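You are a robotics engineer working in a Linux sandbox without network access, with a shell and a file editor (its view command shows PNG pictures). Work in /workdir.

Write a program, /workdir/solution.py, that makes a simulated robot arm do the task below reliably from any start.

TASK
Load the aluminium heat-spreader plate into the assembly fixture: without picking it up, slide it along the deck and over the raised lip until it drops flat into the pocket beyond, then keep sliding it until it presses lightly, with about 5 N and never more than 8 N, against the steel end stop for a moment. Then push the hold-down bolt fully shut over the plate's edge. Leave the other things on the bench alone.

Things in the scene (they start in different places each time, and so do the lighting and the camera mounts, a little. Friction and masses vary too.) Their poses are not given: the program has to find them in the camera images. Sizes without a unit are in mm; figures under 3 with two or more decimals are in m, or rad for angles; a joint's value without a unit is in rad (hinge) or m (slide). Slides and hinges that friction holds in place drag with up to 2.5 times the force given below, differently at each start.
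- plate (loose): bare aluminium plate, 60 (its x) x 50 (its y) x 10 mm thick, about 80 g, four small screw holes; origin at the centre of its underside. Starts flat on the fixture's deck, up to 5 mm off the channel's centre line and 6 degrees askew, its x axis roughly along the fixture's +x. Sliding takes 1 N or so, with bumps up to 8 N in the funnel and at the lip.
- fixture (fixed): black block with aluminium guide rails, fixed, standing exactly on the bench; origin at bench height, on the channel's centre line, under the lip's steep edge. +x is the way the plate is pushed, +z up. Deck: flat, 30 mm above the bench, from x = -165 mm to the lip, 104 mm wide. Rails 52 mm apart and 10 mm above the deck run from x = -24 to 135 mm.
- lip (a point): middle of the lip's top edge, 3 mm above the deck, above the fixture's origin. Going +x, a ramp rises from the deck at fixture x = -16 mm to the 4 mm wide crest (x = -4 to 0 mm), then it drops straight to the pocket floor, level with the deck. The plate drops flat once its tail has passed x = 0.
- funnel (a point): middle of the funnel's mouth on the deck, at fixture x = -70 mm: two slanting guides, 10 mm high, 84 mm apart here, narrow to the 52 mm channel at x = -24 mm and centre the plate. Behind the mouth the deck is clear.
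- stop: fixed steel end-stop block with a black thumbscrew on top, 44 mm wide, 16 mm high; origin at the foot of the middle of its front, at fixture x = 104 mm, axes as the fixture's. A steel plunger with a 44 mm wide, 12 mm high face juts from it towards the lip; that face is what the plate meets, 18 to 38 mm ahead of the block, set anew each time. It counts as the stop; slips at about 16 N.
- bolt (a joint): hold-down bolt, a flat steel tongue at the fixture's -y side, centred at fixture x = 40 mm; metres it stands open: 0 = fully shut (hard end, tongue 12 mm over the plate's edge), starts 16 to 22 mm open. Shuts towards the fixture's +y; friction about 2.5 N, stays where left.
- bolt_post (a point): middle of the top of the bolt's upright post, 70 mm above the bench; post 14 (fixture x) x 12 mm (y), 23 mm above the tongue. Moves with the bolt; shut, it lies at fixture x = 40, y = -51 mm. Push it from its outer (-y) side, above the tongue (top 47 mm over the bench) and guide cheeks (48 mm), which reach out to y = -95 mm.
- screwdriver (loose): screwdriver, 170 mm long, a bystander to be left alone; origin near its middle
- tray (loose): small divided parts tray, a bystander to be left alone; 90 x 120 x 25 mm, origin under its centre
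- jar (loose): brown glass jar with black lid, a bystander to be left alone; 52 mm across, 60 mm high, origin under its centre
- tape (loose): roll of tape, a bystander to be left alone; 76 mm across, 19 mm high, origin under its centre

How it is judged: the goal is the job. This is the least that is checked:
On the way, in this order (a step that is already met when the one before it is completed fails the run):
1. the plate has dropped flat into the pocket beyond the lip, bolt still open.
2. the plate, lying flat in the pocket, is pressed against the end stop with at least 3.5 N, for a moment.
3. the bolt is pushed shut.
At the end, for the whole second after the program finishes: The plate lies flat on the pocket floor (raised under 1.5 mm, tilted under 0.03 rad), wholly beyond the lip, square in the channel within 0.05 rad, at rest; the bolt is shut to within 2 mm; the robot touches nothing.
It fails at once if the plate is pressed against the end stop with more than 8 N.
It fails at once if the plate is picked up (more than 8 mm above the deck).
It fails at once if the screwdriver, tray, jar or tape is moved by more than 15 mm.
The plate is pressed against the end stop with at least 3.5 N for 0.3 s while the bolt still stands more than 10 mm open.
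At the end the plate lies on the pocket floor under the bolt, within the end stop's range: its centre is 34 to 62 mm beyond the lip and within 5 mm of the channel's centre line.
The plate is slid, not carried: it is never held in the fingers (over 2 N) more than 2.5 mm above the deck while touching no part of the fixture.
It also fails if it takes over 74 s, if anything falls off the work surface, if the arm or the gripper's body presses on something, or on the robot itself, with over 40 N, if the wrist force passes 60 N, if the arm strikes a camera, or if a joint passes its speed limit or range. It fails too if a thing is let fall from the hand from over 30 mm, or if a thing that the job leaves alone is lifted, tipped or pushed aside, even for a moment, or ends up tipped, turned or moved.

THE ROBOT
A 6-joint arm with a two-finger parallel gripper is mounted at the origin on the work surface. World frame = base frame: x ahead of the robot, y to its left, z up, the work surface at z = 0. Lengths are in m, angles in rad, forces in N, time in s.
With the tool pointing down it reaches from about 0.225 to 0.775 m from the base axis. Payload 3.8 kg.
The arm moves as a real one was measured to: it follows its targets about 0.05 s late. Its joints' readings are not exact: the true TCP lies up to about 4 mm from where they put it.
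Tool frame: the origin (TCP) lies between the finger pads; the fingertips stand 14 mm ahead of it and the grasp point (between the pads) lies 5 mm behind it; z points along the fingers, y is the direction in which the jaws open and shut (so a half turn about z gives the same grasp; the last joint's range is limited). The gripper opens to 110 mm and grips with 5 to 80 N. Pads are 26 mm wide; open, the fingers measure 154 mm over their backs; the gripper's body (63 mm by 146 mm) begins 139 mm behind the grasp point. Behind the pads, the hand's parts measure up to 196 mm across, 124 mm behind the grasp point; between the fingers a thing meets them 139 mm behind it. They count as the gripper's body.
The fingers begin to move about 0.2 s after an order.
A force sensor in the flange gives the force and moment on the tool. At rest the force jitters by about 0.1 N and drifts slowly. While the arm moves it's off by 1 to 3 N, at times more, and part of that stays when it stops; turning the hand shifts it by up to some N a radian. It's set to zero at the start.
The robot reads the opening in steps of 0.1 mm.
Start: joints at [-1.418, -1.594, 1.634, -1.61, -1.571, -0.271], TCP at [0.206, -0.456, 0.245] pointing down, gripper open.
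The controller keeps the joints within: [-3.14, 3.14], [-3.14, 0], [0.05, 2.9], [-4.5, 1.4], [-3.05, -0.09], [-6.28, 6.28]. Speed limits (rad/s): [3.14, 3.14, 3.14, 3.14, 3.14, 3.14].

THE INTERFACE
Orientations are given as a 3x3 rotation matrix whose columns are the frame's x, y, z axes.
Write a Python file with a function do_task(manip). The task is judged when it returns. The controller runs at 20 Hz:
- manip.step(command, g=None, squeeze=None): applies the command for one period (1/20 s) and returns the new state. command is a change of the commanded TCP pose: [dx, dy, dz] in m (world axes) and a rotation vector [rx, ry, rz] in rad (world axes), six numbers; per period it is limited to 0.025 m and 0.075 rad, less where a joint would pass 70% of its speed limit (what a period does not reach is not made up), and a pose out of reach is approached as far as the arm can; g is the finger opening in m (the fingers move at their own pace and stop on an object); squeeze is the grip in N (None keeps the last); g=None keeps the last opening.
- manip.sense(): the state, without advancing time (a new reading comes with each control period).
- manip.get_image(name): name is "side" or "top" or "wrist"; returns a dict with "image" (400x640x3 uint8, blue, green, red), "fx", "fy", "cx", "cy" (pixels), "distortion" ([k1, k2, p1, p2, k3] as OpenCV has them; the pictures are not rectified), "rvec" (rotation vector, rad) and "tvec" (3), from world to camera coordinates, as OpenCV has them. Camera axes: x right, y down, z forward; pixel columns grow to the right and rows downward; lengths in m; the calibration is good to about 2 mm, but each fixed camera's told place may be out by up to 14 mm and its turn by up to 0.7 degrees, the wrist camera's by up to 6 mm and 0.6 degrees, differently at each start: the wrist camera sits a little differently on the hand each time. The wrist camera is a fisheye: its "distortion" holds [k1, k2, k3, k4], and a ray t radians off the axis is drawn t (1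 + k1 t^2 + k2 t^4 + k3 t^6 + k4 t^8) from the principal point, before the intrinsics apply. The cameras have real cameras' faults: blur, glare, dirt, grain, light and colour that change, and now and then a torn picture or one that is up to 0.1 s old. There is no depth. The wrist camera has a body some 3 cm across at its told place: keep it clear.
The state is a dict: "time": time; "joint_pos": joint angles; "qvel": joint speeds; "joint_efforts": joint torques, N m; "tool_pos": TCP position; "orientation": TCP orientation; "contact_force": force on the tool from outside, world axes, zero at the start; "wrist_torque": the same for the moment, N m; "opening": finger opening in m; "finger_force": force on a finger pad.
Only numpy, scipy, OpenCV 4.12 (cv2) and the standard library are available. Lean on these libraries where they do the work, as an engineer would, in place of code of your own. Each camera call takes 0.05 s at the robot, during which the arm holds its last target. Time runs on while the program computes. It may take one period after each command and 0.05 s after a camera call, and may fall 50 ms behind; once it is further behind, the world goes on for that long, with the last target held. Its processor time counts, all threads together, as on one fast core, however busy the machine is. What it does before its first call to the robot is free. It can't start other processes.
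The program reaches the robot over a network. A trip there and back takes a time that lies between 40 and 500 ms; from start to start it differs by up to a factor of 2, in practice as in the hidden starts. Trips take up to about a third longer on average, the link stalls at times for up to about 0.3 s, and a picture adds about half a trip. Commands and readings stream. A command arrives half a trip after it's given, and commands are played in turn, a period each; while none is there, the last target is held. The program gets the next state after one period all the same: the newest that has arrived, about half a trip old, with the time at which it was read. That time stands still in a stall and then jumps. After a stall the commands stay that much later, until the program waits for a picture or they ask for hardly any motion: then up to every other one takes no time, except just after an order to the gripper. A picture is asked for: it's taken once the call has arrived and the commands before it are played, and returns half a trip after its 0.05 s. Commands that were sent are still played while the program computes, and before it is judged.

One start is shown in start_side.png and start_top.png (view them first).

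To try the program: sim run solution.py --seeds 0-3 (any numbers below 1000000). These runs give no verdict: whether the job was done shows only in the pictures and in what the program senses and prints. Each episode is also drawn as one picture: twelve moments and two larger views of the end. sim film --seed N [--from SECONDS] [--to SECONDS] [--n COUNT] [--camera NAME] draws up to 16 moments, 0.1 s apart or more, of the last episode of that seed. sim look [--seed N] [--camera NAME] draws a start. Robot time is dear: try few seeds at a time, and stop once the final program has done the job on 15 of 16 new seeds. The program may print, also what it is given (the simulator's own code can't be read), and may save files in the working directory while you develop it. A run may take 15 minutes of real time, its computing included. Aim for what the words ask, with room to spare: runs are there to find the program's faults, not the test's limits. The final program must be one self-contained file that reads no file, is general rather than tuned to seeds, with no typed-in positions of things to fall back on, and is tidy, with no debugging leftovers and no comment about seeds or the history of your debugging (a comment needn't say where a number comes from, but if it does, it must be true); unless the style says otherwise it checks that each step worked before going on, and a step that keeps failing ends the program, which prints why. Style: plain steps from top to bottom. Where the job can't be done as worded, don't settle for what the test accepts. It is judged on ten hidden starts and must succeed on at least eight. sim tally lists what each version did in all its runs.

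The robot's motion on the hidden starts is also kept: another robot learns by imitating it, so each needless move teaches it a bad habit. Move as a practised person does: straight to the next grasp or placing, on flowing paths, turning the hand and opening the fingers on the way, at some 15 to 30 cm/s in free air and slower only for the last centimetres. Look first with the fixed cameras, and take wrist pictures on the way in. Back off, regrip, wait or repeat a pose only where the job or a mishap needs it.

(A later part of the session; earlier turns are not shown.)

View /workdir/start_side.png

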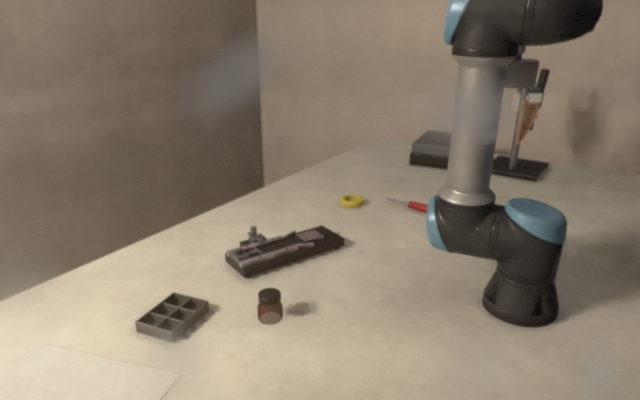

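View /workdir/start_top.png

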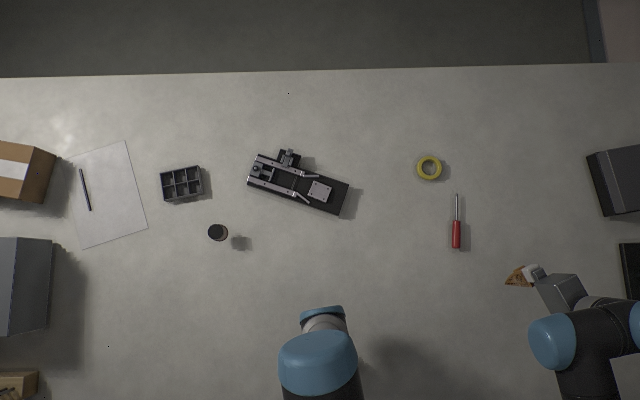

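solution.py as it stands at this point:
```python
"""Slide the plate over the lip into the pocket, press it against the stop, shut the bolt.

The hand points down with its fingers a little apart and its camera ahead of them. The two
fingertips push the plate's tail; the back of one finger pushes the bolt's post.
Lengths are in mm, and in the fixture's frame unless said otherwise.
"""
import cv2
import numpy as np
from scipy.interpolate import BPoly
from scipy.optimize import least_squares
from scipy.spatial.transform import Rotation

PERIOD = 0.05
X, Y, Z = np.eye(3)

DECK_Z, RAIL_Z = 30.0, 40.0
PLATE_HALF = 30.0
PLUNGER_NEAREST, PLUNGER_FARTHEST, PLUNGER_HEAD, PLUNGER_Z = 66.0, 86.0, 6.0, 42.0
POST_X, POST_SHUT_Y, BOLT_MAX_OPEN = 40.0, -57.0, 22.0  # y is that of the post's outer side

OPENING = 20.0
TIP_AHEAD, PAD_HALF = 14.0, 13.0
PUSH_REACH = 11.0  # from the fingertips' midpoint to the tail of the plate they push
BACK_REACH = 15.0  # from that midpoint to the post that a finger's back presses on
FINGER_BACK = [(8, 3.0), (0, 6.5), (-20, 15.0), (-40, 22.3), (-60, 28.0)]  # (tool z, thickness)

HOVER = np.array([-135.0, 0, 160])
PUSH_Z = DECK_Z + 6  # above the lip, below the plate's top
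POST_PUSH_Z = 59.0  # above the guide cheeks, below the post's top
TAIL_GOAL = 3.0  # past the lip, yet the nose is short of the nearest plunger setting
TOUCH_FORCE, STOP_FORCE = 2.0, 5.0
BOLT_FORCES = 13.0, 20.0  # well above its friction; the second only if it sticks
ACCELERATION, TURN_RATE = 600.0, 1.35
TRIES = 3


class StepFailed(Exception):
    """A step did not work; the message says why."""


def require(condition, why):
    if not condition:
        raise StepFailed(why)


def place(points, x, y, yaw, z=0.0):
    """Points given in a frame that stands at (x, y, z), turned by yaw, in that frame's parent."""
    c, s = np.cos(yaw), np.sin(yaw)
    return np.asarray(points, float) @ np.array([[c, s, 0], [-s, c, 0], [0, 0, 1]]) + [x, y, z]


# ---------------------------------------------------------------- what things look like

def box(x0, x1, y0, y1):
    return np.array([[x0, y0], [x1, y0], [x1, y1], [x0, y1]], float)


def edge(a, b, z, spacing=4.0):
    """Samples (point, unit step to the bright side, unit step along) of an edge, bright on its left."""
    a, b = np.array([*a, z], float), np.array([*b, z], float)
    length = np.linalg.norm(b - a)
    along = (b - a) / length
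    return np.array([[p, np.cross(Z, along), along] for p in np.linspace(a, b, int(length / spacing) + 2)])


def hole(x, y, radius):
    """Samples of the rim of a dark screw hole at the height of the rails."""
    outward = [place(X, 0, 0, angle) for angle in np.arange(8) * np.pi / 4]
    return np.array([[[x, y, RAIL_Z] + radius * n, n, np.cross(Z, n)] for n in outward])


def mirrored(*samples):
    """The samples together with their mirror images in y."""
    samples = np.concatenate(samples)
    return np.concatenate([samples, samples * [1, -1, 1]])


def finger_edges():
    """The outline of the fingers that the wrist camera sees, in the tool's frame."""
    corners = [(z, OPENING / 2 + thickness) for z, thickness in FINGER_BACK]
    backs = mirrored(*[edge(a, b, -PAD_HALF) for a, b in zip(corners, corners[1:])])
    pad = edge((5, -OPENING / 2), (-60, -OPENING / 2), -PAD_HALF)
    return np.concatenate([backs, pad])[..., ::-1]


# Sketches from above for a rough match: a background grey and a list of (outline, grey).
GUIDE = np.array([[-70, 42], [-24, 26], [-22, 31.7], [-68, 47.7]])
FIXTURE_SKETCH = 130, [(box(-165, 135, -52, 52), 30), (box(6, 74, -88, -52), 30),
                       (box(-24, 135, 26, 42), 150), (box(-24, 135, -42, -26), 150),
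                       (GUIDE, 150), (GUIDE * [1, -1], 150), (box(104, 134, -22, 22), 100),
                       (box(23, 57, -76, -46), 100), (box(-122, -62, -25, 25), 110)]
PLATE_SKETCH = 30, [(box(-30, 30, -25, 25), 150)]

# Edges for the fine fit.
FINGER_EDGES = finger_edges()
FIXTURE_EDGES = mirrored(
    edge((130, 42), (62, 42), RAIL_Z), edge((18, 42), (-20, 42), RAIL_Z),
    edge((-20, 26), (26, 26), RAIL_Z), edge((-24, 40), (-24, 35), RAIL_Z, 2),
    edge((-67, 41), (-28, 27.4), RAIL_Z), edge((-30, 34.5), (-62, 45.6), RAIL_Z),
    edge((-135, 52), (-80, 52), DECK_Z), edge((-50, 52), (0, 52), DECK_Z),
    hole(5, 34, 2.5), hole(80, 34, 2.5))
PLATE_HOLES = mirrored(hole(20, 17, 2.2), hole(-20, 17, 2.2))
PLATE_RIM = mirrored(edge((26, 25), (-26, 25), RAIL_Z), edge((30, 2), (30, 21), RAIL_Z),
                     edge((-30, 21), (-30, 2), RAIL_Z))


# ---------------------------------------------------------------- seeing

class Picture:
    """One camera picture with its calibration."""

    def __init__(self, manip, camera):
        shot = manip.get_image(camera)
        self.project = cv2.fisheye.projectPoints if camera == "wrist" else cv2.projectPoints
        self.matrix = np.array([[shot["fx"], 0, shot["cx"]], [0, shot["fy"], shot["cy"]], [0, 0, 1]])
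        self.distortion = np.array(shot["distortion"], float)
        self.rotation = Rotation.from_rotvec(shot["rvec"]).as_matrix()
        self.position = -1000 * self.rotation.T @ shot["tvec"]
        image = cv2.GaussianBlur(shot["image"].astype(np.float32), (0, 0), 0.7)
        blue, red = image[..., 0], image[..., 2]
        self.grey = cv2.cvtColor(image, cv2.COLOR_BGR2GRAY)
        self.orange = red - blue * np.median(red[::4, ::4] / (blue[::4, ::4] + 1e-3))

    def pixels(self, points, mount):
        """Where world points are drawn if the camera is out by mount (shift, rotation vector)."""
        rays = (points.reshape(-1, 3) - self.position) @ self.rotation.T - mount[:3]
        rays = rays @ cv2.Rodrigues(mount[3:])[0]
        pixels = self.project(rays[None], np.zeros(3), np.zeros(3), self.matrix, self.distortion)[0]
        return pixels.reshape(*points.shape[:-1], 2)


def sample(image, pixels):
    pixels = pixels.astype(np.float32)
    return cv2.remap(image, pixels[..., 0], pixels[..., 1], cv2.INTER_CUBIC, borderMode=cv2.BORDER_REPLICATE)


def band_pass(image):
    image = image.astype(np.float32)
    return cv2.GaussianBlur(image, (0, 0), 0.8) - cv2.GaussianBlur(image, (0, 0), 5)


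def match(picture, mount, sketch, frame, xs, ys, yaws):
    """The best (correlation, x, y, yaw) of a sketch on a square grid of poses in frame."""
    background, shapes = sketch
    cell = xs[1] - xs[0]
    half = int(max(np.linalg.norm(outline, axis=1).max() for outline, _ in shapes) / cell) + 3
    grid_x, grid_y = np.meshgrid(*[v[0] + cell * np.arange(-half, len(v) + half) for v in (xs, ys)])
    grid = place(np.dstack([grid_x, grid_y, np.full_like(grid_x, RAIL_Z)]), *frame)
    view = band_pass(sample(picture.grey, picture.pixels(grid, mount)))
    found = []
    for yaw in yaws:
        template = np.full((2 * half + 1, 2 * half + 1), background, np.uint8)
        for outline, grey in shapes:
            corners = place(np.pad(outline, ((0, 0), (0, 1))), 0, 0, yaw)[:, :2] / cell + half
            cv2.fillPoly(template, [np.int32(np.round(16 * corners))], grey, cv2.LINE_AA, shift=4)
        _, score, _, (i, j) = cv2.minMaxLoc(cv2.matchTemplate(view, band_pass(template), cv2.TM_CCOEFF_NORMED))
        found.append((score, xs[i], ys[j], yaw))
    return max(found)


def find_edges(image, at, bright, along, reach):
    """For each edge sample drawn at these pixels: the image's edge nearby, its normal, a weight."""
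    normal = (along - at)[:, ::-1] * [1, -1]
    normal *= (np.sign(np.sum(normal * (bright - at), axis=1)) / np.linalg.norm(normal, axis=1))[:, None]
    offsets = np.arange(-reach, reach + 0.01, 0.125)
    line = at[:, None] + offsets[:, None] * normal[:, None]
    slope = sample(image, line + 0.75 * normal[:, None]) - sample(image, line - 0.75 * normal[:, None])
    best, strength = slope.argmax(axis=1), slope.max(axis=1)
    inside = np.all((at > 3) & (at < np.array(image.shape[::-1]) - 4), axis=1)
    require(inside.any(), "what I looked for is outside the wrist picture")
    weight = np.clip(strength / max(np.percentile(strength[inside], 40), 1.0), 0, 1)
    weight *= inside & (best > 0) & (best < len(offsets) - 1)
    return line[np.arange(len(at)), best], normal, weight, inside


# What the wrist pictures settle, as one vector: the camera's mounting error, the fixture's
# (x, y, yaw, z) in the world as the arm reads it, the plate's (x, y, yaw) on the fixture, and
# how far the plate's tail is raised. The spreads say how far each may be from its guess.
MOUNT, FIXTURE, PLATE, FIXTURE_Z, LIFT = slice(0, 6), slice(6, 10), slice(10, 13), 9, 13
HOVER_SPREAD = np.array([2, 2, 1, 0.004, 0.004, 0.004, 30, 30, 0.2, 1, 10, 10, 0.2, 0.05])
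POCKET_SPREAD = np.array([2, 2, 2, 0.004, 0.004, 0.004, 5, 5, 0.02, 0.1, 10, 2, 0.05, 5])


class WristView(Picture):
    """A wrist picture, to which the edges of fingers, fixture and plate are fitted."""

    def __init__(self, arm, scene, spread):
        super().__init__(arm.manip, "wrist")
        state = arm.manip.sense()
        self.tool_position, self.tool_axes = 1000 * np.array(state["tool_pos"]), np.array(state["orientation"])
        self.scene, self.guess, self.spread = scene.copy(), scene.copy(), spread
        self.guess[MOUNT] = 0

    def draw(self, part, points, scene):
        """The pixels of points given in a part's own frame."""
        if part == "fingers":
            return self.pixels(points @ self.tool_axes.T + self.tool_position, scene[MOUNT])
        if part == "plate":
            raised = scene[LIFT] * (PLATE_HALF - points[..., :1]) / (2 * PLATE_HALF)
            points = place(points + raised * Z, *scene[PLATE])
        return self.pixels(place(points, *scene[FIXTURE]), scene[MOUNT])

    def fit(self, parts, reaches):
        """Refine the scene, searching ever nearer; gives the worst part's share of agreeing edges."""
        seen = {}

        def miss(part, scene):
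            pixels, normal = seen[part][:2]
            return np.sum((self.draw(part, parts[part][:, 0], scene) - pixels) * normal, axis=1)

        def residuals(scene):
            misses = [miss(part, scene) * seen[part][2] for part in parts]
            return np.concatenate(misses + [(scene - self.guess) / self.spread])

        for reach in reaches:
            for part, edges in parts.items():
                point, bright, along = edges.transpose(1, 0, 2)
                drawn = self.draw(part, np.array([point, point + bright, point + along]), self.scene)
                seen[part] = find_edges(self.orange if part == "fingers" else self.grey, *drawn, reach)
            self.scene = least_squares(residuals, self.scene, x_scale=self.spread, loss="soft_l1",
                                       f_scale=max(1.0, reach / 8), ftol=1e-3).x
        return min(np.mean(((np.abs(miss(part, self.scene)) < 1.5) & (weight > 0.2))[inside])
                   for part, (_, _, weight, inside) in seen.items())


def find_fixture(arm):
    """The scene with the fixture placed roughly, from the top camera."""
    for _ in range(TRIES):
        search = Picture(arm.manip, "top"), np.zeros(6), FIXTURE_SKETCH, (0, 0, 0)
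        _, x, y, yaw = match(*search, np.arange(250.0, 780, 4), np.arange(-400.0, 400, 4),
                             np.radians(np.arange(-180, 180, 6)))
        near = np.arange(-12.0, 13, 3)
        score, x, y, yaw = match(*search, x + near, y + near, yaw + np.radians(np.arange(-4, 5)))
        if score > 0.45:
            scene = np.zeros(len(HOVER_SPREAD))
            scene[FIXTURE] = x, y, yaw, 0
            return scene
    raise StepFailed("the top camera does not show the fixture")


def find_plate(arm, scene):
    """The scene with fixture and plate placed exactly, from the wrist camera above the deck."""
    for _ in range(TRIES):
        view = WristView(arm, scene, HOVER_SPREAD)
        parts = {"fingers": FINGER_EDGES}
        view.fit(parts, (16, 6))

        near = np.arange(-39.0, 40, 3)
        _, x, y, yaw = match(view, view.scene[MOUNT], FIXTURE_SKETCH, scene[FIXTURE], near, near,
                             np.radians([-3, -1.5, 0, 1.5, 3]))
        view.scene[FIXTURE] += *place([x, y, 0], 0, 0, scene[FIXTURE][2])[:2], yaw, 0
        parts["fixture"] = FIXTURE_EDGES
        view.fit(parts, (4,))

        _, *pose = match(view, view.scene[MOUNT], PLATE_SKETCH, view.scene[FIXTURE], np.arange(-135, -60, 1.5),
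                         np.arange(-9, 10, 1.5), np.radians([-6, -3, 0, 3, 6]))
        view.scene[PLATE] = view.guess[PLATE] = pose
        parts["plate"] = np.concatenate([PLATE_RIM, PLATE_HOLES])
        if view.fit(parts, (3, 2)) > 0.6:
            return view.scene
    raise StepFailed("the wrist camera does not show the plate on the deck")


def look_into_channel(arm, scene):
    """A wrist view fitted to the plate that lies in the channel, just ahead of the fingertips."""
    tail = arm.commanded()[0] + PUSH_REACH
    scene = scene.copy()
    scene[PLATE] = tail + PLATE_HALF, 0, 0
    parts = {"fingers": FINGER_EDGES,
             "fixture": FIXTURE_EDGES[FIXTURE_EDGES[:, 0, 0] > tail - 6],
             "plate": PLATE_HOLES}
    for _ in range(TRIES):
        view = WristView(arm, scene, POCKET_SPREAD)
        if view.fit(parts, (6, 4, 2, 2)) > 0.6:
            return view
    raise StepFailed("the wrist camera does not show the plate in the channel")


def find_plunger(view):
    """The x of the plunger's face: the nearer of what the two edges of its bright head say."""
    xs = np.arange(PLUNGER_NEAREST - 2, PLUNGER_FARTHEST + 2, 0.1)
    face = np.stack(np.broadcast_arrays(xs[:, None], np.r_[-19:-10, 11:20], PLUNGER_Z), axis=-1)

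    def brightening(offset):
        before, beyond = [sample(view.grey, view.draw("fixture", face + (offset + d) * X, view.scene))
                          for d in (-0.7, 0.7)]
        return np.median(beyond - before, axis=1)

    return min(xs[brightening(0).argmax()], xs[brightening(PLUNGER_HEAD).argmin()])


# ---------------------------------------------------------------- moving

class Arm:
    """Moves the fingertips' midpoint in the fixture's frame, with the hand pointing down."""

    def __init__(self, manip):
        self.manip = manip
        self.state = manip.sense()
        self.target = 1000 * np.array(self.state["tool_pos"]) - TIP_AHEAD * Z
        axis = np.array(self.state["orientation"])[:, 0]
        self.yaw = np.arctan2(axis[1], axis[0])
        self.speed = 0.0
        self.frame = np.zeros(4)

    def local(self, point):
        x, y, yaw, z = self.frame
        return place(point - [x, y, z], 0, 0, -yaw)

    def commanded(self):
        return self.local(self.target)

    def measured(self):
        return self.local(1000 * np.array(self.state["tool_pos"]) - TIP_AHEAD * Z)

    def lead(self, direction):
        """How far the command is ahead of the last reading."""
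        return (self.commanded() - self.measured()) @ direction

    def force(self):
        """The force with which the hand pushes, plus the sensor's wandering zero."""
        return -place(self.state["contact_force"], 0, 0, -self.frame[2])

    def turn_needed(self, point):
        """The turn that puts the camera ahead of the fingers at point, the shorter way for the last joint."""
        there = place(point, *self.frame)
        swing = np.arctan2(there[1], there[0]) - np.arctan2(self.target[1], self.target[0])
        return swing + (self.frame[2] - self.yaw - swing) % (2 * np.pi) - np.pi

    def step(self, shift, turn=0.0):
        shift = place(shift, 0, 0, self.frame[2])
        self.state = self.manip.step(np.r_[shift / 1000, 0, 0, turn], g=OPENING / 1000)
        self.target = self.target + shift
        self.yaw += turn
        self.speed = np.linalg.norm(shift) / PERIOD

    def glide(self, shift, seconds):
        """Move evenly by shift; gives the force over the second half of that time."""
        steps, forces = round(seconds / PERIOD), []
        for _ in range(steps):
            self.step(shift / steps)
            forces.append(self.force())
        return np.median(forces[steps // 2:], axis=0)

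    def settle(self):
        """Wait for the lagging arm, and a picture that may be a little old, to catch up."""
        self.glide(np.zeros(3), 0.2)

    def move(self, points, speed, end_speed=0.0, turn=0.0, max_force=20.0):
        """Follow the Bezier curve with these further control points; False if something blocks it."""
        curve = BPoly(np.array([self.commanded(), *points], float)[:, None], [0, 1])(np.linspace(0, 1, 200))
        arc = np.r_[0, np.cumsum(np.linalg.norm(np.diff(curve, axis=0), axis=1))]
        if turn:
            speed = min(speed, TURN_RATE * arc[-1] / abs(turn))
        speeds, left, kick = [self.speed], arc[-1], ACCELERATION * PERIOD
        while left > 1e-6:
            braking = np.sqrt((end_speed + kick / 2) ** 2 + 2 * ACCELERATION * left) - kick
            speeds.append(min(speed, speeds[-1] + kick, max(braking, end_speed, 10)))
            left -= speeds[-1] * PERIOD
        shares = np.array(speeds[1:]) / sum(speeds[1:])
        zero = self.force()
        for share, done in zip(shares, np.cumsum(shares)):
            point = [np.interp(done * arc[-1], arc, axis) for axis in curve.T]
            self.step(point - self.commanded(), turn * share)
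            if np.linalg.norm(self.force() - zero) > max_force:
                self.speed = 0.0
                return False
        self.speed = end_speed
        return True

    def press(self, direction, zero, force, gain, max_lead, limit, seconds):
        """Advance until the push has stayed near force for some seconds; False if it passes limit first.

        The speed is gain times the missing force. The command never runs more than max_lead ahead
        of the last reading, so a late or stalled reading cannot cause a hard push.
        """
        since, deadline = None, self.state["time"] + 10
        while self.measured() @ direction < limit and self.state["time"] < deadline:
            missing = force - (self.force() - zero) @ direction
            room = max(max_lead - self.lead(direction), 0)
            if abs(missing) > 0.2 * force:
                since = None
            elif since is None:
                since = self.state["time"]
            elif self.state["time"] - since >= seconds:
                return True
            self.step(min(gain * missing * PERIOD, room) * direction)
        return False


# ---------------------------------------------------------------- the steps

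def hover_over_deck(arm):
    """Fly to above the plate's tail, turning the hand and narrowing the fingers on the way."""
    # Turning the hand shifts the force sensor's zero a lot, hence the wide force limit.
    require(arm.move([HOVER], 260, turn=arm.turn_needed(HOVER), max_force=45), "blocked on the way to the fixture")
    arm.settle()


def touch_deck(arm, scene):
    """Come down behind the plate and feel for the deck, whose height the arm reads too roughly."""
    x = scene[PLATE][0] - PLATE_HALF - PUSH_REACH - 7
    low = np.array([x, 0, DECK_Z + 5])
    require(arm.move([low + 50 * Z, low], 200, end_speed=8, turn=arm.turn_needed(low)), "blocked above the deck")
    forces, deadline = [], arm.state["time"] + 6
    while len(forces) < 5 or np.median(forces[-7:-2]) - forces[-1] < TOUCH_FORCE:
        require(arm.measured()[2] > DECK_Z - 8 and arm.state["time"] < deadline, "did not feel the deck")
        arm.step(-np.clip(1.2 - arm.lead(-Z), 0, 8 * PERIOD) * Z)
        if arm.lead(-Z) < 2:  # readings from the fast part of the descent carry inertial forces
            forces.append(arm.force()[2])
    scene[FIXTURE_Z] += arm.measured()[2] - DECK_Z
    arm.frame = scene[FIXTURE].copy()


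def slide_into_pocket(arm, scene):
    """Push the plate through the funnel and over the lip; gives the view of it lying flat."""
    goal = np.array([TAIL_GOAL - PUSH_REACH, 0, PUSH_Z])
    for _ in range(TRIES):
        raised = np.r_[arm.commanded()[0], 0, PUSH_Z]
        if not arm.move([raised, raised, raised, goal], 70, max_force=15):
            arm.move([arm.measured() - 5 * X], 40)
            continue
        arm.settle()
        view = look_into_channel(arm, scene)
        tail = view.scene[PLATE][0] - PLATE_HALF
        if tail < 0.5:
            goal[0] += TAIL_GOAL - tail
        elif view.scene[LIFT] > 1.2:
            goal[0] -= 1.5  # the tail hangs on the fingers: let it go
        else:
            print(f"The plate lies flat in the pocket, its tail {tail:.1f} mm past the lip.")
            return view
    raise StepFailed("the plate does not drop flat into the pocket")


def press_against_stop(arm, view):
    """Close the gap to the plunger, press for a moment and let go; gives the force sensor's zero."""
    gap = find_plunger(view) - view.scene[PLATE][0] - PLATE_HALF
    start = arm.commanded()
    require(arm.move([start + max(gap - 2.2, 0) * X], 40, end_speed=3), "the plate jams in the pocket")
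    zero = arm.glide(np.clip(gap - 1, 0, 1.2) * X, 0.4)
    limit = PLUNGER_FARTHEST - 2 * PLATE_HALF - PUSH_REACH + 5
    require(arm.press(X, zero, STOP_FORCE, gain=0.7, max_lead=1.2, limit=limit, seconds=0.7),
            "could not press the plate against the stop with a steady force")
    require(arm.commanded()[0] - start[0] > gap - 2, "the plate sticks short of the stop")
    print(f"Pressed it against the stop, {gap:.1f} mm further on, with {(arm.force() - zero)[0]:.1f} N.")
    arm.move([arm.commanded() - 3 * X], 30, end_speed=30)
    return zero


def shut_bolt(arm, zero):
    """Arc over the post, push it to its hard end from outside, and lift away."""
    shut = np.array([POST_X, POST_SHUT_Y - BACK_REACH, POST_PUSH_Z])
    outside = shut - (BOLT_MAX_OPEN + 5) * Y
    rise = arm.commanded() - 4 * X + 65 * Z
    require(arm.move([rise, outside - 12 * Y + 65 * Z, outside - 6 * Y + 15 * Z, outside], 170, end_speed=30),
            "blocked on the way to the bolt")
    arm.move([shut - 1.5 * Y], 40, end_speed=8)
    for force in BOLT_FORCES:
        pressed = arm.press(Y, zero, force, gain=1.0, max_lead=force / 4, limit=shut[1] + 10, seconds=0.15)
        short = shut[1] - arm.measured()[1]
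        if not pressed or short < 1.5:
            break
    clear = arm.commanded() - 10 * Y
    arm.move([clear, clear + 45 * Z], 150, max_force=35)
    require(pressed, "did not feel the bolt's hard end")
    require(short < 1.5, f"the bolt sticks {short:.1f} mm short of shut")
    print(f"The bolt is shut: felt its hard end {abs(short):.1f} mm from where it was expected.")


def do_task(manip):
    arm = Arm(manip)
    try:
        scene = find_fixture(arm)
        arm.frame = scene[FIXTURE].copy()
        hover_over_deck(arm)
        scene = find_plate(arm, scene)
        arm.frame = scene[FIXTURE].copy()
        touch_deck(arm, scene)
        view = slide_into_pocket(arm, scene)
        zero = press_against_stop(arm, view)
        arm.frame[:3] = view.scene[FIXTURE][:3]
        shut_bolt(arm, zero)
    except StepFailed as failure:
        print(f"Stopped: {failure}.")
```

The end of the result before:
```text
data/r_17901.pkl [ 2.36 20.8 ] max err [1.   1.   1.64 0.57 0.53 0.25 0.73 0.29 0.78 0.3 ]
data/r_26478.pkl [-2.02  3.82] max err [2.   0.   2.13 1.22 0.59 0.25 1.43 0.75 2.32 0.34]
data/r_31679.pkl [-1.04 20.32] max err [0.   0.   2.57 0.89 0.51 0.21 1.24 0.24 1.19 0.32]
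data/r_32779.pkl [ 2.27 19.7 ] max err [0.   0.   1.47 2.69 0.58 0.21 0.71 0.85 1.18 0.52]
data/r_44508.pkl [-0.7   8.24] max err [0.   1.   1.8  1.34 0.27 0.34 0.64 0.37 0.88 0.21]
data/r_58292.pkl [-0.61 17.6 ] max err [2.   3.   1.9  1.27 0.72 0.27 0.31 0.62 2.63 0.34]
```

```bash
cd /workdir; python3 - <<'E'
s=open('dev/main.py').read()
a='''        elif view.scene[LIFT] > 1.2:
            goal[0] -= 1.5  # the tail hangs on the fingers: let it go
'''
assert a in s
s=s.replace(a,'''        elif view.scene[LIFT] > 1.2 and not eased:
            goal[0] -= 1.5  # past the lip only the fingers can hold the tail up: let it go
            eased = True
''').replace('''PUSH_REACH, 0, PUSH_Z])
    for''','''PUSH_REACH, 0, PUSH_Z])
    eased = False
    for''')
open('dev/main.py','w').write(s)
t=s.replace('np.array([TAIL_GOAL - PUSH_REACH, 0','np.array([TAIL_GOAL - 6 - PUSH_REACH, 0').replace('[LIFT] > 1.2','[LIFT] > -9')
open('dev/t.py','w').write(t+open('dev/rec.py').read())
E
grep -v '#DBG' dev/main.py > solution.py; sim run dev/t.py --seeds 6; cat dev/main.py dev/rec.py > dev/t2.py; sim run dev/t2.py --seeds 7-9; cat solution.py
```

```text
seed 6: ran (16.53 s, 0.22 s of it while the program computed)
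  peaks (forces smoothed over 0.04 s; joint_speed as a share of its limit): {'wrist_N': 12.71, 'joint_speed': 0.29}
  printed:
    top 0.7557960152626038 526.0 24.0 1.4835298641951802
    [0.99] [ -0.133   5.343   0.066   0.024   0.003   0.01  526.     24.      1.484   0.      0.      0.      0.      0.   ]
    [0.96, 0.98] [  0.022   2.577   1.978   0.009   0.002   0.008 532.32   22.746   1.47    1.543   0.      0.      0.      0.   ]
    [0.87, 0.99, 1.0] [  0.232   1.273   1.742   0.004   0.001   0.005 531.589  22.05    1.473   1.476 -82.425   1.383  -0.035  -0.   ]
    deck 5.2917 -2.498679486933675 abs -1.0223125374077084 [-0.4 -0.3 -0.7 -0.6 -0.2 -0.4  0.1 -0.6 -0.6 -0.4 -0.6 -0.5 -0.6 -0.3 -0.3 -0.5 -0.3 -0.3 -0.4 -0.2 -0.3 -0.4 -3.2]
    [0.84, 0.93, 1.0] [  0.499   1.033   5.554   0.003   0.      0.008 531.627  21.336   1.469  -1.017  27.516   0.99   -0.004   3.442]
    expected tail -3.0000000000000053 seen -2.484350911022844 lift 3.442303394968823
    [0.82, 1.0, 1.0] [  0.386   1.332   5.974   0.005   0.001   0.005 531.509  21.412   1.471  -1.018  32.672   0.876  -0.001   0.084]
    expected tail 2.4843509110228403 seen 2.6719211395560336 lift 0.08377317651925925
    [0.88, 1.0, 1.0] [  0.472   1.025   5.736   0.003   0.      0.007 531.454  21.216   1.469  -1.017  32.69    0.837   0.      0.202]
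    expected tail 0.9843509110228421 seen 2.6895463322862696 lift 0.20185522030919897
    The plate lies flat in the pocket, its tail 2.7 mm past the lip.
    plunger 79.59999999999911 79.7999999999991
    gap 16.910453667712844 went 20.46776584689443 defl 0.8157119252154796 F [ 4.666 -0.903 -0.47 ] t 11.7583
    Pressed it against the stop, 16.9 mm further on, with 4.7 N.
    bolt [-2.568 12.419 -1.533] 14.4583
    The bolt is shut: felt its hard end 0.3 mm from where it was expected.
    tag 35166
seed 6 drawn, picture: /workdir/pics/film_22_6.png
1 run
seed 7: ran (15.57 s, 0.23 s of it while the program computed)
  peaks (forces smoothed over 0.04 s; joint_speed as a share of its limit): {'wrist_N': 14.67, 'joint_speed': 0.25}
  printed:
    top 0.8201768398284912 534.0 96.0 1.3439035240356336
    [0.99] [  3.011   6.347   0.07    0.025   0.003   0.015 534.     96.      1.344   0.      0.      0.      0.      0.   ]
    [0.91, 0.98] [  3.35    3.887   0.817   0.012   0.001   0.015 542.176  94.26    1.346   0.674   0.      0.      0.      0.   ]
    [0.93, 0.98, 1.0] [  3.307   3.419   0.841   0.011   0.001   0.011 541.458  94.176   1.351   0.69  -91.72    3.93    0.062   0.001]
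    deck 5.375 -1.7132186923027461 abs -1.0234391991762033 [-0.6 -0.6 -0.5 -0.4 -0.5 -0.7 -0.7 -0.7 -0.9 -0.8 -0.8 -0.9 -0.9 -0.9 -1.  -1.1 -1.2 -0.8 -0.8 -0.7 -0.7 -3.8]
    [0.82, 1.0, 1.0] [  3.299   2.748   2.773   0.009   0.001   0.007 539.849  93.751   1.353  -1.019  33.334   0.832  -0.001  -0.169]
    expected tail 3.0000000000000124 seen 3.334421175083307 lift -0.16857367117183325
    The plate lies flat in the pocket, its tail 3.3 mm past the lip.
    plunger 81.89999999999898 82.39999999999895
    gap 18.565578824915676 went 20.43668637657578 defl 0.7333363596588178 F [ 4.902 -0.637 -0.641] t 10.5417
    Pressed it against the stop, 18.6 mm further on, with 4.9 N.
    bolt [-1.357 14.542 -2.227] 13.4917
    The bolt is shut: felt its hard end 0.3 mm from where it was expected.
    tag 14347
seed 8: ran (15.26 s, 0.2 s of it while the program computed)
  peaks (forces smoothed over 0.04 s; joint_speed as a share of its limit): {'wrist_N': 12.15, 'joint_speed': 0.29}
  printed:
    top 0.7491037249565125 510.0 101.0 1.7976891295541595
    [0.99] [  2.832   6.313   0.063   0.03    0.003   0.006 510.    101.      1.798   0.      0.      0.      0.      0.   ]
    [0.94, 0.85] [  3.156   3.901   0.016   0.017   0.002   0.004 512.197 109.609   1.796  -0.089   0.      0.      0.      0.   ]
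    [0.9, 0.96, 1.0] [  3.138   2.574   0.616   0.01    0.002   0.004 512.972 106.947   1.796   0.366 -83.717  -0.84   -0.026   0.001]
    deck 5.6333 -1.4247472662942293 abs -1.0589532621933198 [-0.1 -0.6 -0.3 -0.6 -0.2 -0.1 -0.3 -0.4 -0.8 -0.6 -0.6 -0.6 -0.6 -0.5 -0.5 -0.3 -0.4 -0.2 -0.8 -0.8 -0.3 -0.2 -2.8]
    [0.96, 0.99, 1.0] [  3.201   4.638   2.49    0.022   0.002   0.007 511.047 106.305   1.794  -1.056  33.194  -0.697  -0.009  -0.956]
    expected tail 2.999999999999856 seen 3.1939639122725083 lift -0.9558627487585488
    The plate lies flat in the pocket, its tail 3.2 mm past the lip.
    plunger 67.89999999999978 68.59999999999974
    gap 4.70603608772727 went 6.644411476151678 defl 0.7629697526916823 F [4.895 0.153 0.181] t 10.4167
    Pressed it against the stop, 4.7 mm further on, with 4.9 N.
    bolt [-0.883 12.406 -1.164] 13.1667
    The bolt is shut: felt its hard end 0.3 mm from where it was expected.
    tag 40778
seed 9: ran (14.82 s, 0.25 s of it while the program computed)
  peaks (forces smoothed over 0.04 s; joint_speed as a share of its limit): {'wrist_N': 11.6, 'joint_speed': 0.29}
  printed:
    top 0.7014674544334412 574.0 24.0 1.7802358370342162
    [0.99] [ -0.658   4.595  -0.006   0.011   0.001   0.013 574.     24.      1.78    0.      0.      0.      0.      0.   ]
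    [0.93, 0.92] [ -0.775   2.995   0.595   0.003   0.001   0.011 566.624  16.258   1.784   0.518   0.      0.      0.      0.   ]
    [0.96, 0.98, 1.0] [ -0.741   2.653   0.728   0.001   0.001   0.011 566.649  15.505   1.784   0.63  -86.178   4.072   0.086  -0.001]
    deck 5.4167 -1.9736551800751165 abs -1.3432610374873093 [ 0.1 -0.1 -0.4 -0.4 -0.2 -0.3 -0.4 -0.2 -0.3 -0.6 -0.5 -0.4 -0.1 -0.3 -0.3 -0.2 -0.1 -0.1 -0.7 -4.1]
    [0.93, 0.99, 1.0] [ -0.768   4.64    4.349   0.013   0.      0.013 564.863  14.404   1.781  -1.339  33.447   0.536  -0.011  -1.68 ]
    expected tail 3.0000000000000098 seen 3.4468386703431833 lift -1.6796758485126562
    The plate lies flat in the pocket, its tail 3.4 mm past the lip.
    plunger 66.59999999999985 66.49999999999986
    gap 3.0531613296566746 went 4.814263981389907 defl 0.8378183931877596 F [4.848 0.921 0.334] t 10.1583
    Pressed it against the stop, 3.1 mm further on, with 4.8 N.
    bolt [-0.378 12.065 -1.041] 12.7583
    The bolt is shut: felt its hard end 0.2 mm from where it was expected.
    tag 36120
seed 7 drawn, picture: /workdir/pics/film_25_7.png
seed 8 drawn, picture: /workdir/pics/film_25_8.png
seed 9 drawn, picture: /workdir/pics/film_25_9.png
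3 run
"""Slide the plate over the lip into the pocket, press it against the stop, shut the bolt.

The hand points down with its fingers a little apart and its camera ahead of them. The two
fingertips push the plate's tail; the back of one finger pushes the bolt's post.
Lengths are in mm, and in the fixture's frame unless said otherwise.
"""
import cv2
import numpy as np
from scipy.interpolate import BPoly
from scipy.optimize import least_squares
from scipy.spatial.transform import Rotation

PERIOD = 0.05
X, Y, Z = np.eye(3)

DECK_Z, RAIL_Z = 30.0, 40.0
PLATE_HALF = 30.0
PLUNGER_NEAREST, PLUNGER_FARTHEST, PLUNGER_HEAD, PLUNGER_Z = 66.0, 86.0, 6.0, 42.0
POST_X, POST_SHUT_Y, BOLT_MAX_OPEN = 40.0, -57.0, 22.0  # y is that of the post's outer side

OPENING = 20.0
TIP_AHEAD, PAD_HALF = 14.0, 13.0
PUSH_REACH = 11.0  # from the fingertips' midpoint to the tail of the plate they push
BACK_REACH = 15.0  # from that midpoint to the post that a finger's back presses on
FINGER_BACK = [(8, 3.0), (0, 6.5), (-20, 15.0), (-40, 22.3), (-60, 28.0)]  # (tool z, thickness)

HOVER = np.array([-135.0, 0, 160])
PUSH_Z = DECK_Z + 6  # above the lip, below the plate's top
POST_PUSH_Z = 59.0  # above the guide cheeks, below the post's top
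TAIL_GOAL = 3.0  # past the lip, yet the nose is short of the nearest plunger setting
TOUCH_FORCE, STOP_FORCE = 2.0, 5.0
BOLT_FORCES = 13.0, 20.0  # well above its friction; the second only if it sticks
ACCELERATION, TURN_RATE = 600.0, 1.35
TRIES = 3


class StepFailed(Exception):
    """A step did not work; the message says why."""


def require(condition, why):
    if not condition:
        raise StepFailed(why)


def place(points, x, y, yaw, z=0.0):
    """Points given in a frame that stands at (x, y, z), turned by yaw, in that frame's parent."""
    c, s = np.cos(yaw), np.sin(yaw)
    return np.asarray(points, float) @ np.array([[c, s, 0], [-s, c, 0], [0, 0, 1]]) + [x, y, z]


# ---------------------------------------------------------------- what things look like

def box(x0, x1, y0, y1):
    return np.array([[x0, y0], [x1, y0], [x1, y1], [x0, y1]], float)


def edge(a, b, z, spacing=4.0):
    """Samples (point, unit step to the bright side, unit step along) of an edge, bright on its left."""
    a, b = np.array([*a, z], float), np.array([*b, z], float)
    length = np.linalg.norm(b - a)
    along = (b - a) / length
    return np.array([[p, np.cross(Z, along), along] for p in np.linspace(a, b, int(length / spacing) + 2)])


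def hole(x, y, radius):
    """Samples of the rim of a dark screw hole at the height of the rails."""
    outward = [place(X, 0, 0, angle) for angle in np.arange(8) * np.pi / 4]
    return np.array([[[x, y, RAIL_Z] + radius * n, n, np.cross(Z, n)] for n in outward])


def mirrored(*samples):
    """The samples together with their mirror images in y."""
    samples = np.concatenate(samples)
    return np.concatenate([samples, samples * [1, -1, 1]])


def finger_edges():
    """The outline of the fingers that the wrist camera sees, in the tool's frame."""
    corners = [(z, OPENING / 2 + thickness) for z, thickness in FINGER_BACK]
    backs = mirrored(*[edge(a, b, -PAD_HALF) for a, b in zip(corners, corners[1:])])
    pad = edge((5, -OPENING / 2), (-60, -OPENING / 2), -PAD_HALF)
    return np.concatenate([backs, pad])[..., ::-1]


# Sketches from above for a rough match: a background grey and a list of (outline, grey).
GUIDE = np.array([[-70, 42], [-24, 26], [-22, 31.7], [-68, 47.7]])
FIXTURE_SKETCH = 130, [(box(-165, 135, -52, 52), 30), (box(6, 74, -88, -52), 30),
                       (box(-24, 135, 26, 42), 150), (box(-24, 135, -42, -26), 150),
                       (GUIDE, 150), (GUIDE * [1, -1], 150), (box(104, 134, -22, 22), 100),
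                       (box(23, 57, -76, -46), 100), (box(-122, -62, -25, 25), 110)]
PLATE_SKETCH = 30, [(box(-30, 30, -25, 25), 150)]

# Edges for the fine fit.
FINGER_EDGES = finger_edges()
FIXTURE_EDGES = mirrored(
    edge((130, 42), (62, 42), RAIL_Z), edge((18, 42), (-20, 42), RAIL_Z),
    edge((-20, 26), (26, 26), RAIL_Z), edge((-24, 40), (-24, 35), RAIL_Z, 2),
    edge((-67, 41), (-28, 27.4), RAIL_Z), edge((-30, 34.5), (-62, 45.6), RAIL_Z),
    edge((-135, 52), (-80, 52), DECK_Z), edge((-50, 52), (0, 52), DECK_Z),
    hole(5, 34, 2.5), hole(80, 34, 2.5))
PLATE_HOLES = mirrored(hole(20, 17, 2.2), hole(-20, 17, 2.2))
PLATE_RIM = mirrored(edge((26, 25), (-26, 25), RAIL_Z), edge((30, 2), (30, 21), RAIL_Z),
                     edge((-30, 21), (-30, 2), RAIL_Z))


# ---------------------------------------------------------------- seeing

class Picture:
    """One camera picture with its calibration."""

    def __init__(self, manip, camera):
        shot = manip.get_image(camera)
        self.project = cv2.fisheye.projectPoints if camera == "wrist" else cv2.projectPoints
        self.matrix = np.array([[shot["fx"], 0, shot["cx"]], [0, shot["fy"], shot["cy"]], [0, 0, 1]])
        self.distortion = np.array(shot["distortion"], float)
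        self.rotation = Rotation.from_rotvec(shot["rvec"]).as_matrix()
        self.position = -1000 * self.rotation.T @ shot["tvec"]
        image = cv2.GaussianBlur(shot["image"].astype(np.float32), (0, 0), 0.7)
        blue, red = image[..., 0], image[..., 2]
        self.grey = cv2.cvtColor(image, cv2.COLOR_BGR2GRAY)
        self.orange = red - blue * np.median(red[::4, ::4] / (blue[::4, ::4] + 1e-3))

    def pixels(self, points, mount):
        """Where world points are drawn if the camera is out by mount (shift, rotation vector)."""
        rays = (points.reshape(-1, 3) - self.position) @ self.rotation.T - mount[:3]
        rays = rays @ cv2.Rodrigues(mount[3:])[0]
        pixels = self.project(rays[None], np.zeros(3), np.zeros(3), self.matrix, self.distortion)[0]
        return pixels.reshape(*points.shape[:-1], 2)


def sample(image, pixels):
    pixels = pixels.astype(np.float32)
    return cv2.remap(image, pixels[..., 0], pixels[..., 1], cv2.INTER_CUBIC, borderMode=cv2.BORDER_REPLICATE)


def band_pass(image):
    image = image.astype(np.float32)
    return cv2.GaussianBlur(image, (0, 0), 0.8) - cv2.GaussianBlur(image, (0, 0), 5)


def match(picture, mount, sketch, frame, xs, ys, yaws):
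    """The best (correlation, x, y, yaw) of a sketch on a square grid of poses in frame."""
    background, shapes = sketch
    cell = xs[1] - xs[0]
    half = int(max(np.linalg.norm(outline, axis=1).max() for outline, _ in shapes) / cell) + 3
    grid_x, grid_y = np.meshgrid(*[v[0] + cell * np.arange(-half, len(v) + half) for v in (xs, ys)])
    grid = place(np.dstack([grid_x, grid_y, np.full_like(grid_x, RAIL_Z)]), *frame)
    view = band_pass(sample(picture.grey, picture.pixels(grid, mount)))
    found = []
    for yaw in yaws:
        template = np.full((2 * half + 1, 2 * half + 1), background, np.uint8)
        for outline, grey in shapes:
            corners = place(np.pad(outline, ((0, 0), (0, 1))), 0, 0, yaw)[:, :2] / cell + half
            cv2.fillPoly(template, [np.int32(np.round(16 * corners))], grey, cv2.LINE_AA, shift=4)
        _, score, _, (i, j) = cv2.minMaxLoc(cv2.matchTemplate(view, band_pass(template), cv2.TM_CCOEFF_NORMED))
        found.append((score, xs[i], ys[j], yaw))
    return max(found)


def find_edges(image, at, bright, along, reach):
    """For each edge sample drawn at these pixels: the image's edge nearby, its normal, a weight."""
    normal = (along - at)[:, ::-1] * [1, -1]
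    normal *= (np.sign(np.sum(normal * (bright - at), axis=1)) / np.linalg.norm(normal, axis=1))[:, None]
    offsets = np.arange(-reach, reach + 0.01, 0.125)
    line = at[:, None] + offsets[:, None] * normal[:, None]
    slope = sample(image, line + 0.75 * normal[:, None]) - sample(image, line - 0.75 * normal[:, None])
    best, strength = slope.argmax(axis=1), slope.max(axis=1)
    inside = np.all((at > 3) & (at < np.array(image.shape[::-1]) - 4), axis=1)
    require(inside.any(), "what I looked for is outside the wrist picture")
    weight = np.clip(strength / max(np.percentile(strength[inside], 40), 1.0), 0, 1)
    weight *= inside & (best > 0) & (best < len(offsets) - 1)
    return line[np.arange(len(at)), best], normal, weight, inside


# What the wrist pictures settle, as one vector: the camera's mounting error, the fixture's
# (x, y, yaw, z) in the world as the arm reads it, the plate's (x, y, yaw) on the fixture, and
# how far the plate's tail is raised. The spreads say how far each may be from its guess.
MOUNT, FIXTURE, PLATE, FIXTURE_Z, LIFT = slice(0, 6), slice(6, 10), slice(10, 13), 9, 13
HOVER_SPREAD = np.array([2, 2, 1, 0.004, 0.004, 0.004, 30, 30, 0.2, 1, 10, 10, 0.2, 0.05])
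POCKET_SPREAD = np.array([2, 2, 2, 0.004, 0.004, 0.004, 5, 5, 0.02, 0.1, 10, 2, 0.05, 5])


class WristView(Picture):
    """A wrist picture, to which the edges of fingers, fixture and plate are fitted."""

    def __init__(self, arm, scene, spread):
        super().__init__(arm.manip, "wrist")
        state = arm.manip.sense()
        self.tool_position, self.tool_axes = 1000 * np.array(state["tool_pos"]), np.array(state["orientation"])
        self.scene, self.guess, self.spread = scene.copy(), scene.copy(), spread
        self.guess[MOUNT] = 0

    def draw(self, part, points, scene):
        """The pixels of points given in a part's own frame."""
        if part == "fingers":
            return self.pixels(points @ self.tool_axes.T + self.tool_position, scene[MOUNT])
        if part == "plate":
            raised = scene[LIFT] * (PLATE_HALF - points[..., :1]) / (2 * PLATE_HALF)
            points = place(points + raised * Z, *scene[PLATE])
        return self.pixels(place(points, *scene[FIXTURE]), scene[MOUNT])

    def fit(self, parts, reaches):
        """Refine the scene, searching ever nearer; gives the worst part's share of agreeing edges."""
        seen = {}

        def miss(part, scene):
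            pixels, normal = seen[part][:2]
            return np.sum((self.draw(part, parts[part][:, 0], scene) - pixels) * normal, axis=1)

        def residuals(scene):
            misses = [miss(part, scene) * seen[part][2] for part in parts]
            return np.concatenate(misses + [(scene - self.guess) / self.spread])

        for reach in reaches:
            for part, edges in parts.items():
                point, bright, along = edges.transpose(1, 0, 2)
                drawn = self.draw(part, np.array([point, point + bright, point + along]), self.scene)
                seen[part] = find_edges(self.orange if part == "fingers" else self.grey, *drawn, reach)
            self.scene = least_squares(residuals, self.scene, x_scale=self.spread, loss="soft_l1",
                                       f_scale=max(1.0, reach / 8), ftol=1e-3).x
        return min(np.mean(((np.abs(miss(part, self.scene)) < 1.5) & (weight > 0.2))[inside])
                   for part, (_, _, weight, inside) in seen.items())


def find_fixture(arm):
    """The scene with the fixture placed roughly, from the top camera."""
    for _ in range(TRIES):
        search = Picture(arm.manip, "top"), np.zeros(6), FIXTURE_SKETCH, (0, 0, 0)
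        _, x, y, yaw = match(*search, np.arange(250.0, 780, 4), np.arange(-400.0, 400, 4),
                             np.radians(np.arange(-180, 180, 6)))
        near = np.arange(-12.0, 13, 3)
        score, x, y, yaw = match(*search, x + near, y + near, yaw + np.radians(np.arange(-4, 5)))
        if score > 0.45:
            scene = np.zeros(len(HOVER_SPREAD))
            scene[FIXTURE] = x, y, yaw, 0
            return scene
    raise StepFailed("the top camera does not show the fixture")


def find_plate(arm, scene):
    """The scene with fixture and plate placed exactly, from the wrist camera above the deck."""
    for _ in range(TRIES):
        view = WristView(arm, scene, HOVER_SPREAD)
        parts = {"fingers": FINGER_EDGES}
        view.fit(parts, (16, 6))

        near = np.arange(-39.0, 40, 3)
        _, x, y, yaw = match(view, view.scene[MOUNT], FIXTURE_SKETCH, scene[FIXTURE], near, near,
                             np.radians([-3, -1.5, 0, 1.5, 3]))
        view.scene[FIXTURE] += *place([x, y, 0], 0, 0, scene[FIXTURE][2])[:2], yaw, 0
        parts["fixture"] = FIXTURE_EDGES
        view.fit(parts, (4,))

        _, *pose = match(view, view.scene[MOUNT], PLATE_SKETCH, view.scene[FIXTURE], np.arange(-135, -60, 1.5),
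                         np.arange(-9, 10, 1.5), np.radians([-6, -3, 0, 3, 6]))
        view.scene[PLATE] = view.guess[PLATE] = pose
        parts["plate"] = np.concatenate([PLATE_RIM, PLATE_HOLES])
        if view.fit(parts, (3, 2)) > 0.6:
            return view.scene
    raise StepFailed("the wrist camera does not show the plate on the deck")


def look_into_channel(arm, scene):
    """A wrist view fitted to the plate that lies in the channel, just ahead of the fingertips."""
    tail = arm.commanded()[0] + PUSH_REACH
    scene = scene.copy()
    scene[PLATE] = tail + PLATE_HALF, 0, 0
    parts = {"fingers": FINGER_EDGES,
             "fixture": FIXTURE_EDGES[FIXTURE_EDGES[:, 0, 0] > tail - 6],
             "plate": PLATE_HOLES}
    for _ in range(TRIES):
        view = WristView(arm, scene, POCKET_SPREAD)
        if view.fit(parts, (6, 4, 2, 2)) > 0.6:
            return view
    raise StepFailed("the wrist camera does not show the plate in the channel")


def find_plunger(view):
    """The x of the plunger's face: the nearer of what the two edges of its bright head say."""
    xs = np.arange(PLUNGER_NEAREST - 2, PLUNGER_FARTHEST + 2, 0.1)
    face = np.stack(np.broadcast_arrays(xs[:, None], np.r_[-19:-10, 11:20], PLUNGER_Z), axis=-1)

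    def brightening(offset):
        before, beyond = [sample(view.grey, view.draw("fixture", face + (offset + d) * X, view.scene))
                          for d in (-0.7, 0.7)]
        return np.median(beyond - before, axis=1)

    return min(xs[brightening(0).argmax()], xs[brightening(PLUNGER_HEAD).argmin()])


# ---------------------------------------------------------------- moving

class Arm:
    """Moves the fingertips' midpoint in the fixture's frame, with the hand pointing down."""

    def __init__(self, manip):
        self.manip = manip
        self.state = manip.sense()
        self.target = 1000 * np.array(self.state["tool_pos"]) - TIP_AHEAD * Z
        axis = np.array(self.state["orientation"])[:, 0]
        self.yaw = np.arctan2(axis[1], axis[0])
        self.speed = 0.0
        self.frame = np.zeros(4)

    def local(self, point):
        x, y, yaw, z = self.frame
        return place(point - [x, y, z], 0, 0, -yaw)

    def commanded(self):
        return self.local(self.target)

    def measured(self):
        return self.local(1000 * np.array(self.state["tool_pos"]) - TIP_AHEAD * Z)

    def lead(self, direction):
        """How far the command is ahead of the last reading."""
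        return (self.commanded() - self.measured()) @ direction

    def force(self):
        """The force with which the hand pushes, plus the sensor's wandering zero."""
        return -place(self.state["contact_force"], 0, 0, -self.frame[2])

    def turn_needed(self, point):
        """The turn that puts the camera ahead of the fingers at point, the shorter way for the last joint."""
        there = place(point, *self.frame)
        swing = np.arctan2(there[1], there[0]) - np.arctan2(self.target[1], self.target[0])
        return swing + (self.frame[2] - self.yaw - swing) % (2 * np.pi) - np.pi

    def step(self, shift, turn=0.0):
        shift = place(shift, 0, 0, self.frame[2])
        self.state = self.manip.step(np.r_[shift / 1000, 0, 0, turn], g=OPENING / 1000)
        self.target = self.target + shift
        self.yaw += turn
        self.speed = np.linalg.norm(shift) / PERIOD

    def glide(self, shift, seconds):
        """Move evenly by shift; gives the force over the second half of that time."""
        steps, forces = round(seconds / PERIOD), []
        for _ in range(steps):
            self.step(shift / steps)
            forces.append(self.force())
        return np.median(forces[steps // 2:], axis=0)

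    def settle(self):
        """Wait for the lagging arm, and a picture that may be a little old, to catch up."""
        self.glide(np.zeros(3), 0.2)

    def move(self, points, speed, end_speed=0.0, turn=0.0, max_force=20.0):
        """Follow the Bezier curve with these further control points; False if something blocks it."""
        curve = BPoly(np.array([self.commanded(), *points], float)[:, None], [0, 1])(np.linspace(0, 1, 200))
        arc = np.r_[0, np.cumsum(np.linalg.norm(np.diff(curve, axis=0), axis=1))]
        if turn:
            speed = min(speed, TURN_RATE * arc[-1] / abs(turn))
        speeds, left, kick = [self.speed], arc[-1], ACCELERATION * PERIOD
        while left > 1e-6:
            braking = np.sqrt((end_speed + kick / 2) ** 2 + 2 * ACCELERATION * left) - kick
            speeds.append(min(speed, speeds[-1] + kick, max(braking, end_speed, 10)))
            left -= speeds[-1] * PERIOD
        shares = np.array(speeds[1:]) / sum(speeds[1:])
        zero = self.force()
        for share, done in zip(shares, np.cumsum(shares)):
            point = [np.interp(done * arc[-1], arc, axis) for axis in curve.T]
            self.step(point - self.commanded(), turn * share)
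            if np.linalg.norm(self.force() - zero) > max_force:
                self.speed = 0.0
                return False
        self.speed = end_speed
        return True

    def press(self, direction, zero, force, gain, max_lead, limit, seconds):
        """Advance until the push has stayed near force for some seconds; False if it passes limit first.

        The speed is gain times the missing force. The command never runs more than max_lead ahead
        of the last reading, so a late or stalled reading cannot cause a hard push.
        """
        since, deadline = None, self.state["time"] + 10
        while self.measured() @ direction < limit and self.state["time"] < deadline:
            missing = force - (self.force() - zero) @ direction
            room = max(max_lead - self.lead(direction), 0)
            if abs(missing) > 0.2 * force:
                since = None
            elif since is None:
                since = self.state["time"]
            elif self.state["time"] - since >= seconds:
                return True
            self.step(min(gain * missing * PERIOD, room) * direction)
        return False


# ---------------------------------------------------------------- the steps

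def hover_over_deck(arm):
    """Fly to above the plate's tail, turning the hand and narrowing the fingers on the way."""
    # Turning the hand shifts the force sensor's zero a lot, hence the wide force limit.
    require(arm.move([HOVER], 260, turn=arm.turn_needed(HOVER), max_force=45), "blocked on the way to the fixture")
    arm.settle()


def touch_deck(arm, scene):
    """Come down behind the plate and feel for the deck, whose height the arm reads too roughly."""
    x = scene[PLATE][0] - PLATE_HALF - PUSH_REACH - 7
    low = np.array([x, 0, DECK_Z + 5])
    require(arm.move([low + 50 * Z, low], 200, end_speed=8, turn=arm.turn_needed(low)), "blocked above the deck")
    forces, deadline = [], arm.state["time"] + 6
    while len(forces) < 5 or np.median(forces[-7:-2]) - forces[-1] < TOUCH_FORCE:
        require(arm.measured()[2] > DECK_Z - 8 and arm.state["time"] < deadline, "did not feel the deck")
        arm.step(-np.clip(1.2 - arm.lead(-Z), 0, 8 * PERIOD) * Z)
        if arm.lead(-Z) < 2:  # readings from the fast part of the descent carry inertial forces
            forces.append(arm.force()[2])
    scene[FIXTURE_Z] += arm.measured()[2] - DECK_Z
    arm.frame = scene[FIXTURE].copy()


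def slide_into_pocket(arm, scene):
    """Push the plate through the funnel and over the lip; gives the view of it lying flat."""
    goal = np.array([TAIL_GOAL - PUSH_REACH, 0, PUSH_Z])
    eased = False
    for _ in range(TRIES):
        raised = np.r_[arm.commanded()[0], 0, PUSH_Z]
        if not arm.move([raised, raised, raised, goal], 70, max_force=15):
            arm.move([arm.measured() - 5 * X], 40)
            continue
        arm.settle()
        view = look_into_channel(arm, scene)
        tail = view.scene[PLATE][0] - PLATE_HALF
        if tail < 0.5:
            goal[0] += TAIL_GOAL - tail
        elif view.scene[LIFT] > 1.2 and not eased:
            goal[0] -= 1.5  # past the lip only the fingers can hold the tail up: let it go
            eased = True
        else:
            print(f"The plate lies flat in the pocket, its tail {tail:.1f} mm past the lip.")
            return view
    raise StepFailed("the plate does not drop flat into the pocket")


def press_against_stop(arm, view):
    """Close the gap to the plunger, press for a moment and let go; gives the force sensor's zero."""
    gap = find_plunger(view) - view.scene[PLATE][0] - PLATE_HALF
    start = arm.commanded()
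    require(arm.move([start + max(gap - 2.2, 0) * X], 40, end_speed=3), "the plate jams in the pocket")
    zero = arm.glide(np.clip(gap - 1, 0, 1.2) * X, 0.4)
    limit = PLUNGER_FARTHEST - 2 * PLATE_HALF - PUSH_REACH + 5
    require(arm.press(X, zero, STOP_FORCE, gain=0.7, max_lead=1.2, limit=limit, seconds=0.7),
            "could not press the plate against the stop with a steady force")
    require(arm.commanded()[0] - start[0] > gap - 2, "the plate sticks short of the stop")
    print(f"Pressed it against the stop, {gap:.1f} mm further on, with {(arm.force() - zero)[0]:.1f} N.")
    arm.move([arm.commanded() - 3 * X], 30, end_speed=30)
    return zero


def shut_bolt(arm, zero):
    """Arc over the post, push it to its hard end from outside, and lift away."""
    shut = np.array([POST_X, POST_SHUT_Y - BACK_REACH, POST_PUSH_Z])
    outside = shut - (BOLT_MAX_OPEN + 5) * Y
    rise = arm.commanded() - 4 * X + 65 * Z
    require(arm.move([rise, outside - 12 * Y + 65 * Z, outside - 6 * Y + 15 * Z, outside], 170, end_speed=30),
            "blocked on the way to the bolt")
    arm.move([shut - 1.5 * Y], 40, end_speed=8)
    for force in BOLT_FORCES:
        pressed = arm.press(Y, zero, force, gain=1.0, max_lead=force / 4, limit=shut[1] + 10, seconds=0.15)
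        short = shut[1] - arm.measured()[1]
        if not pressed or short < 1.5:
            break
    clear = arm.commanded() - 10 * Y
    arm.move([clear, clear + 45 * Z], 150, max_force=35)
    require(pressed, "did not feel the bolt's hard end")
    require(short < 1.5, f"the bolt sticks {short:.1f} mm short of shut")
    print(f"The bolt is shut: felt its hard end {abs(short):.1f} mm from where it was expected.")


def do_task(manip):
    arm = Arm(manip)
    try:
        scene = find_fixture(arm)
        arm.frame = scene[FIXTURE].copy()
        hover_over_deck(arm)
        scene = find_plate(arm, scene)
        arm.frame = scene[FIXTURE].copy()
        touch_deck(arm, scene)
        view = slide_into_pocket(arm, scene)
        zero = press_against_stop(arm, view)
        arm.frame[:3] = view.scene[FIXTURE][:3]
        shut_bolt(arm, zero)
    except StepFailed as failure:
        print(f"Stopped: {failure}.")
```

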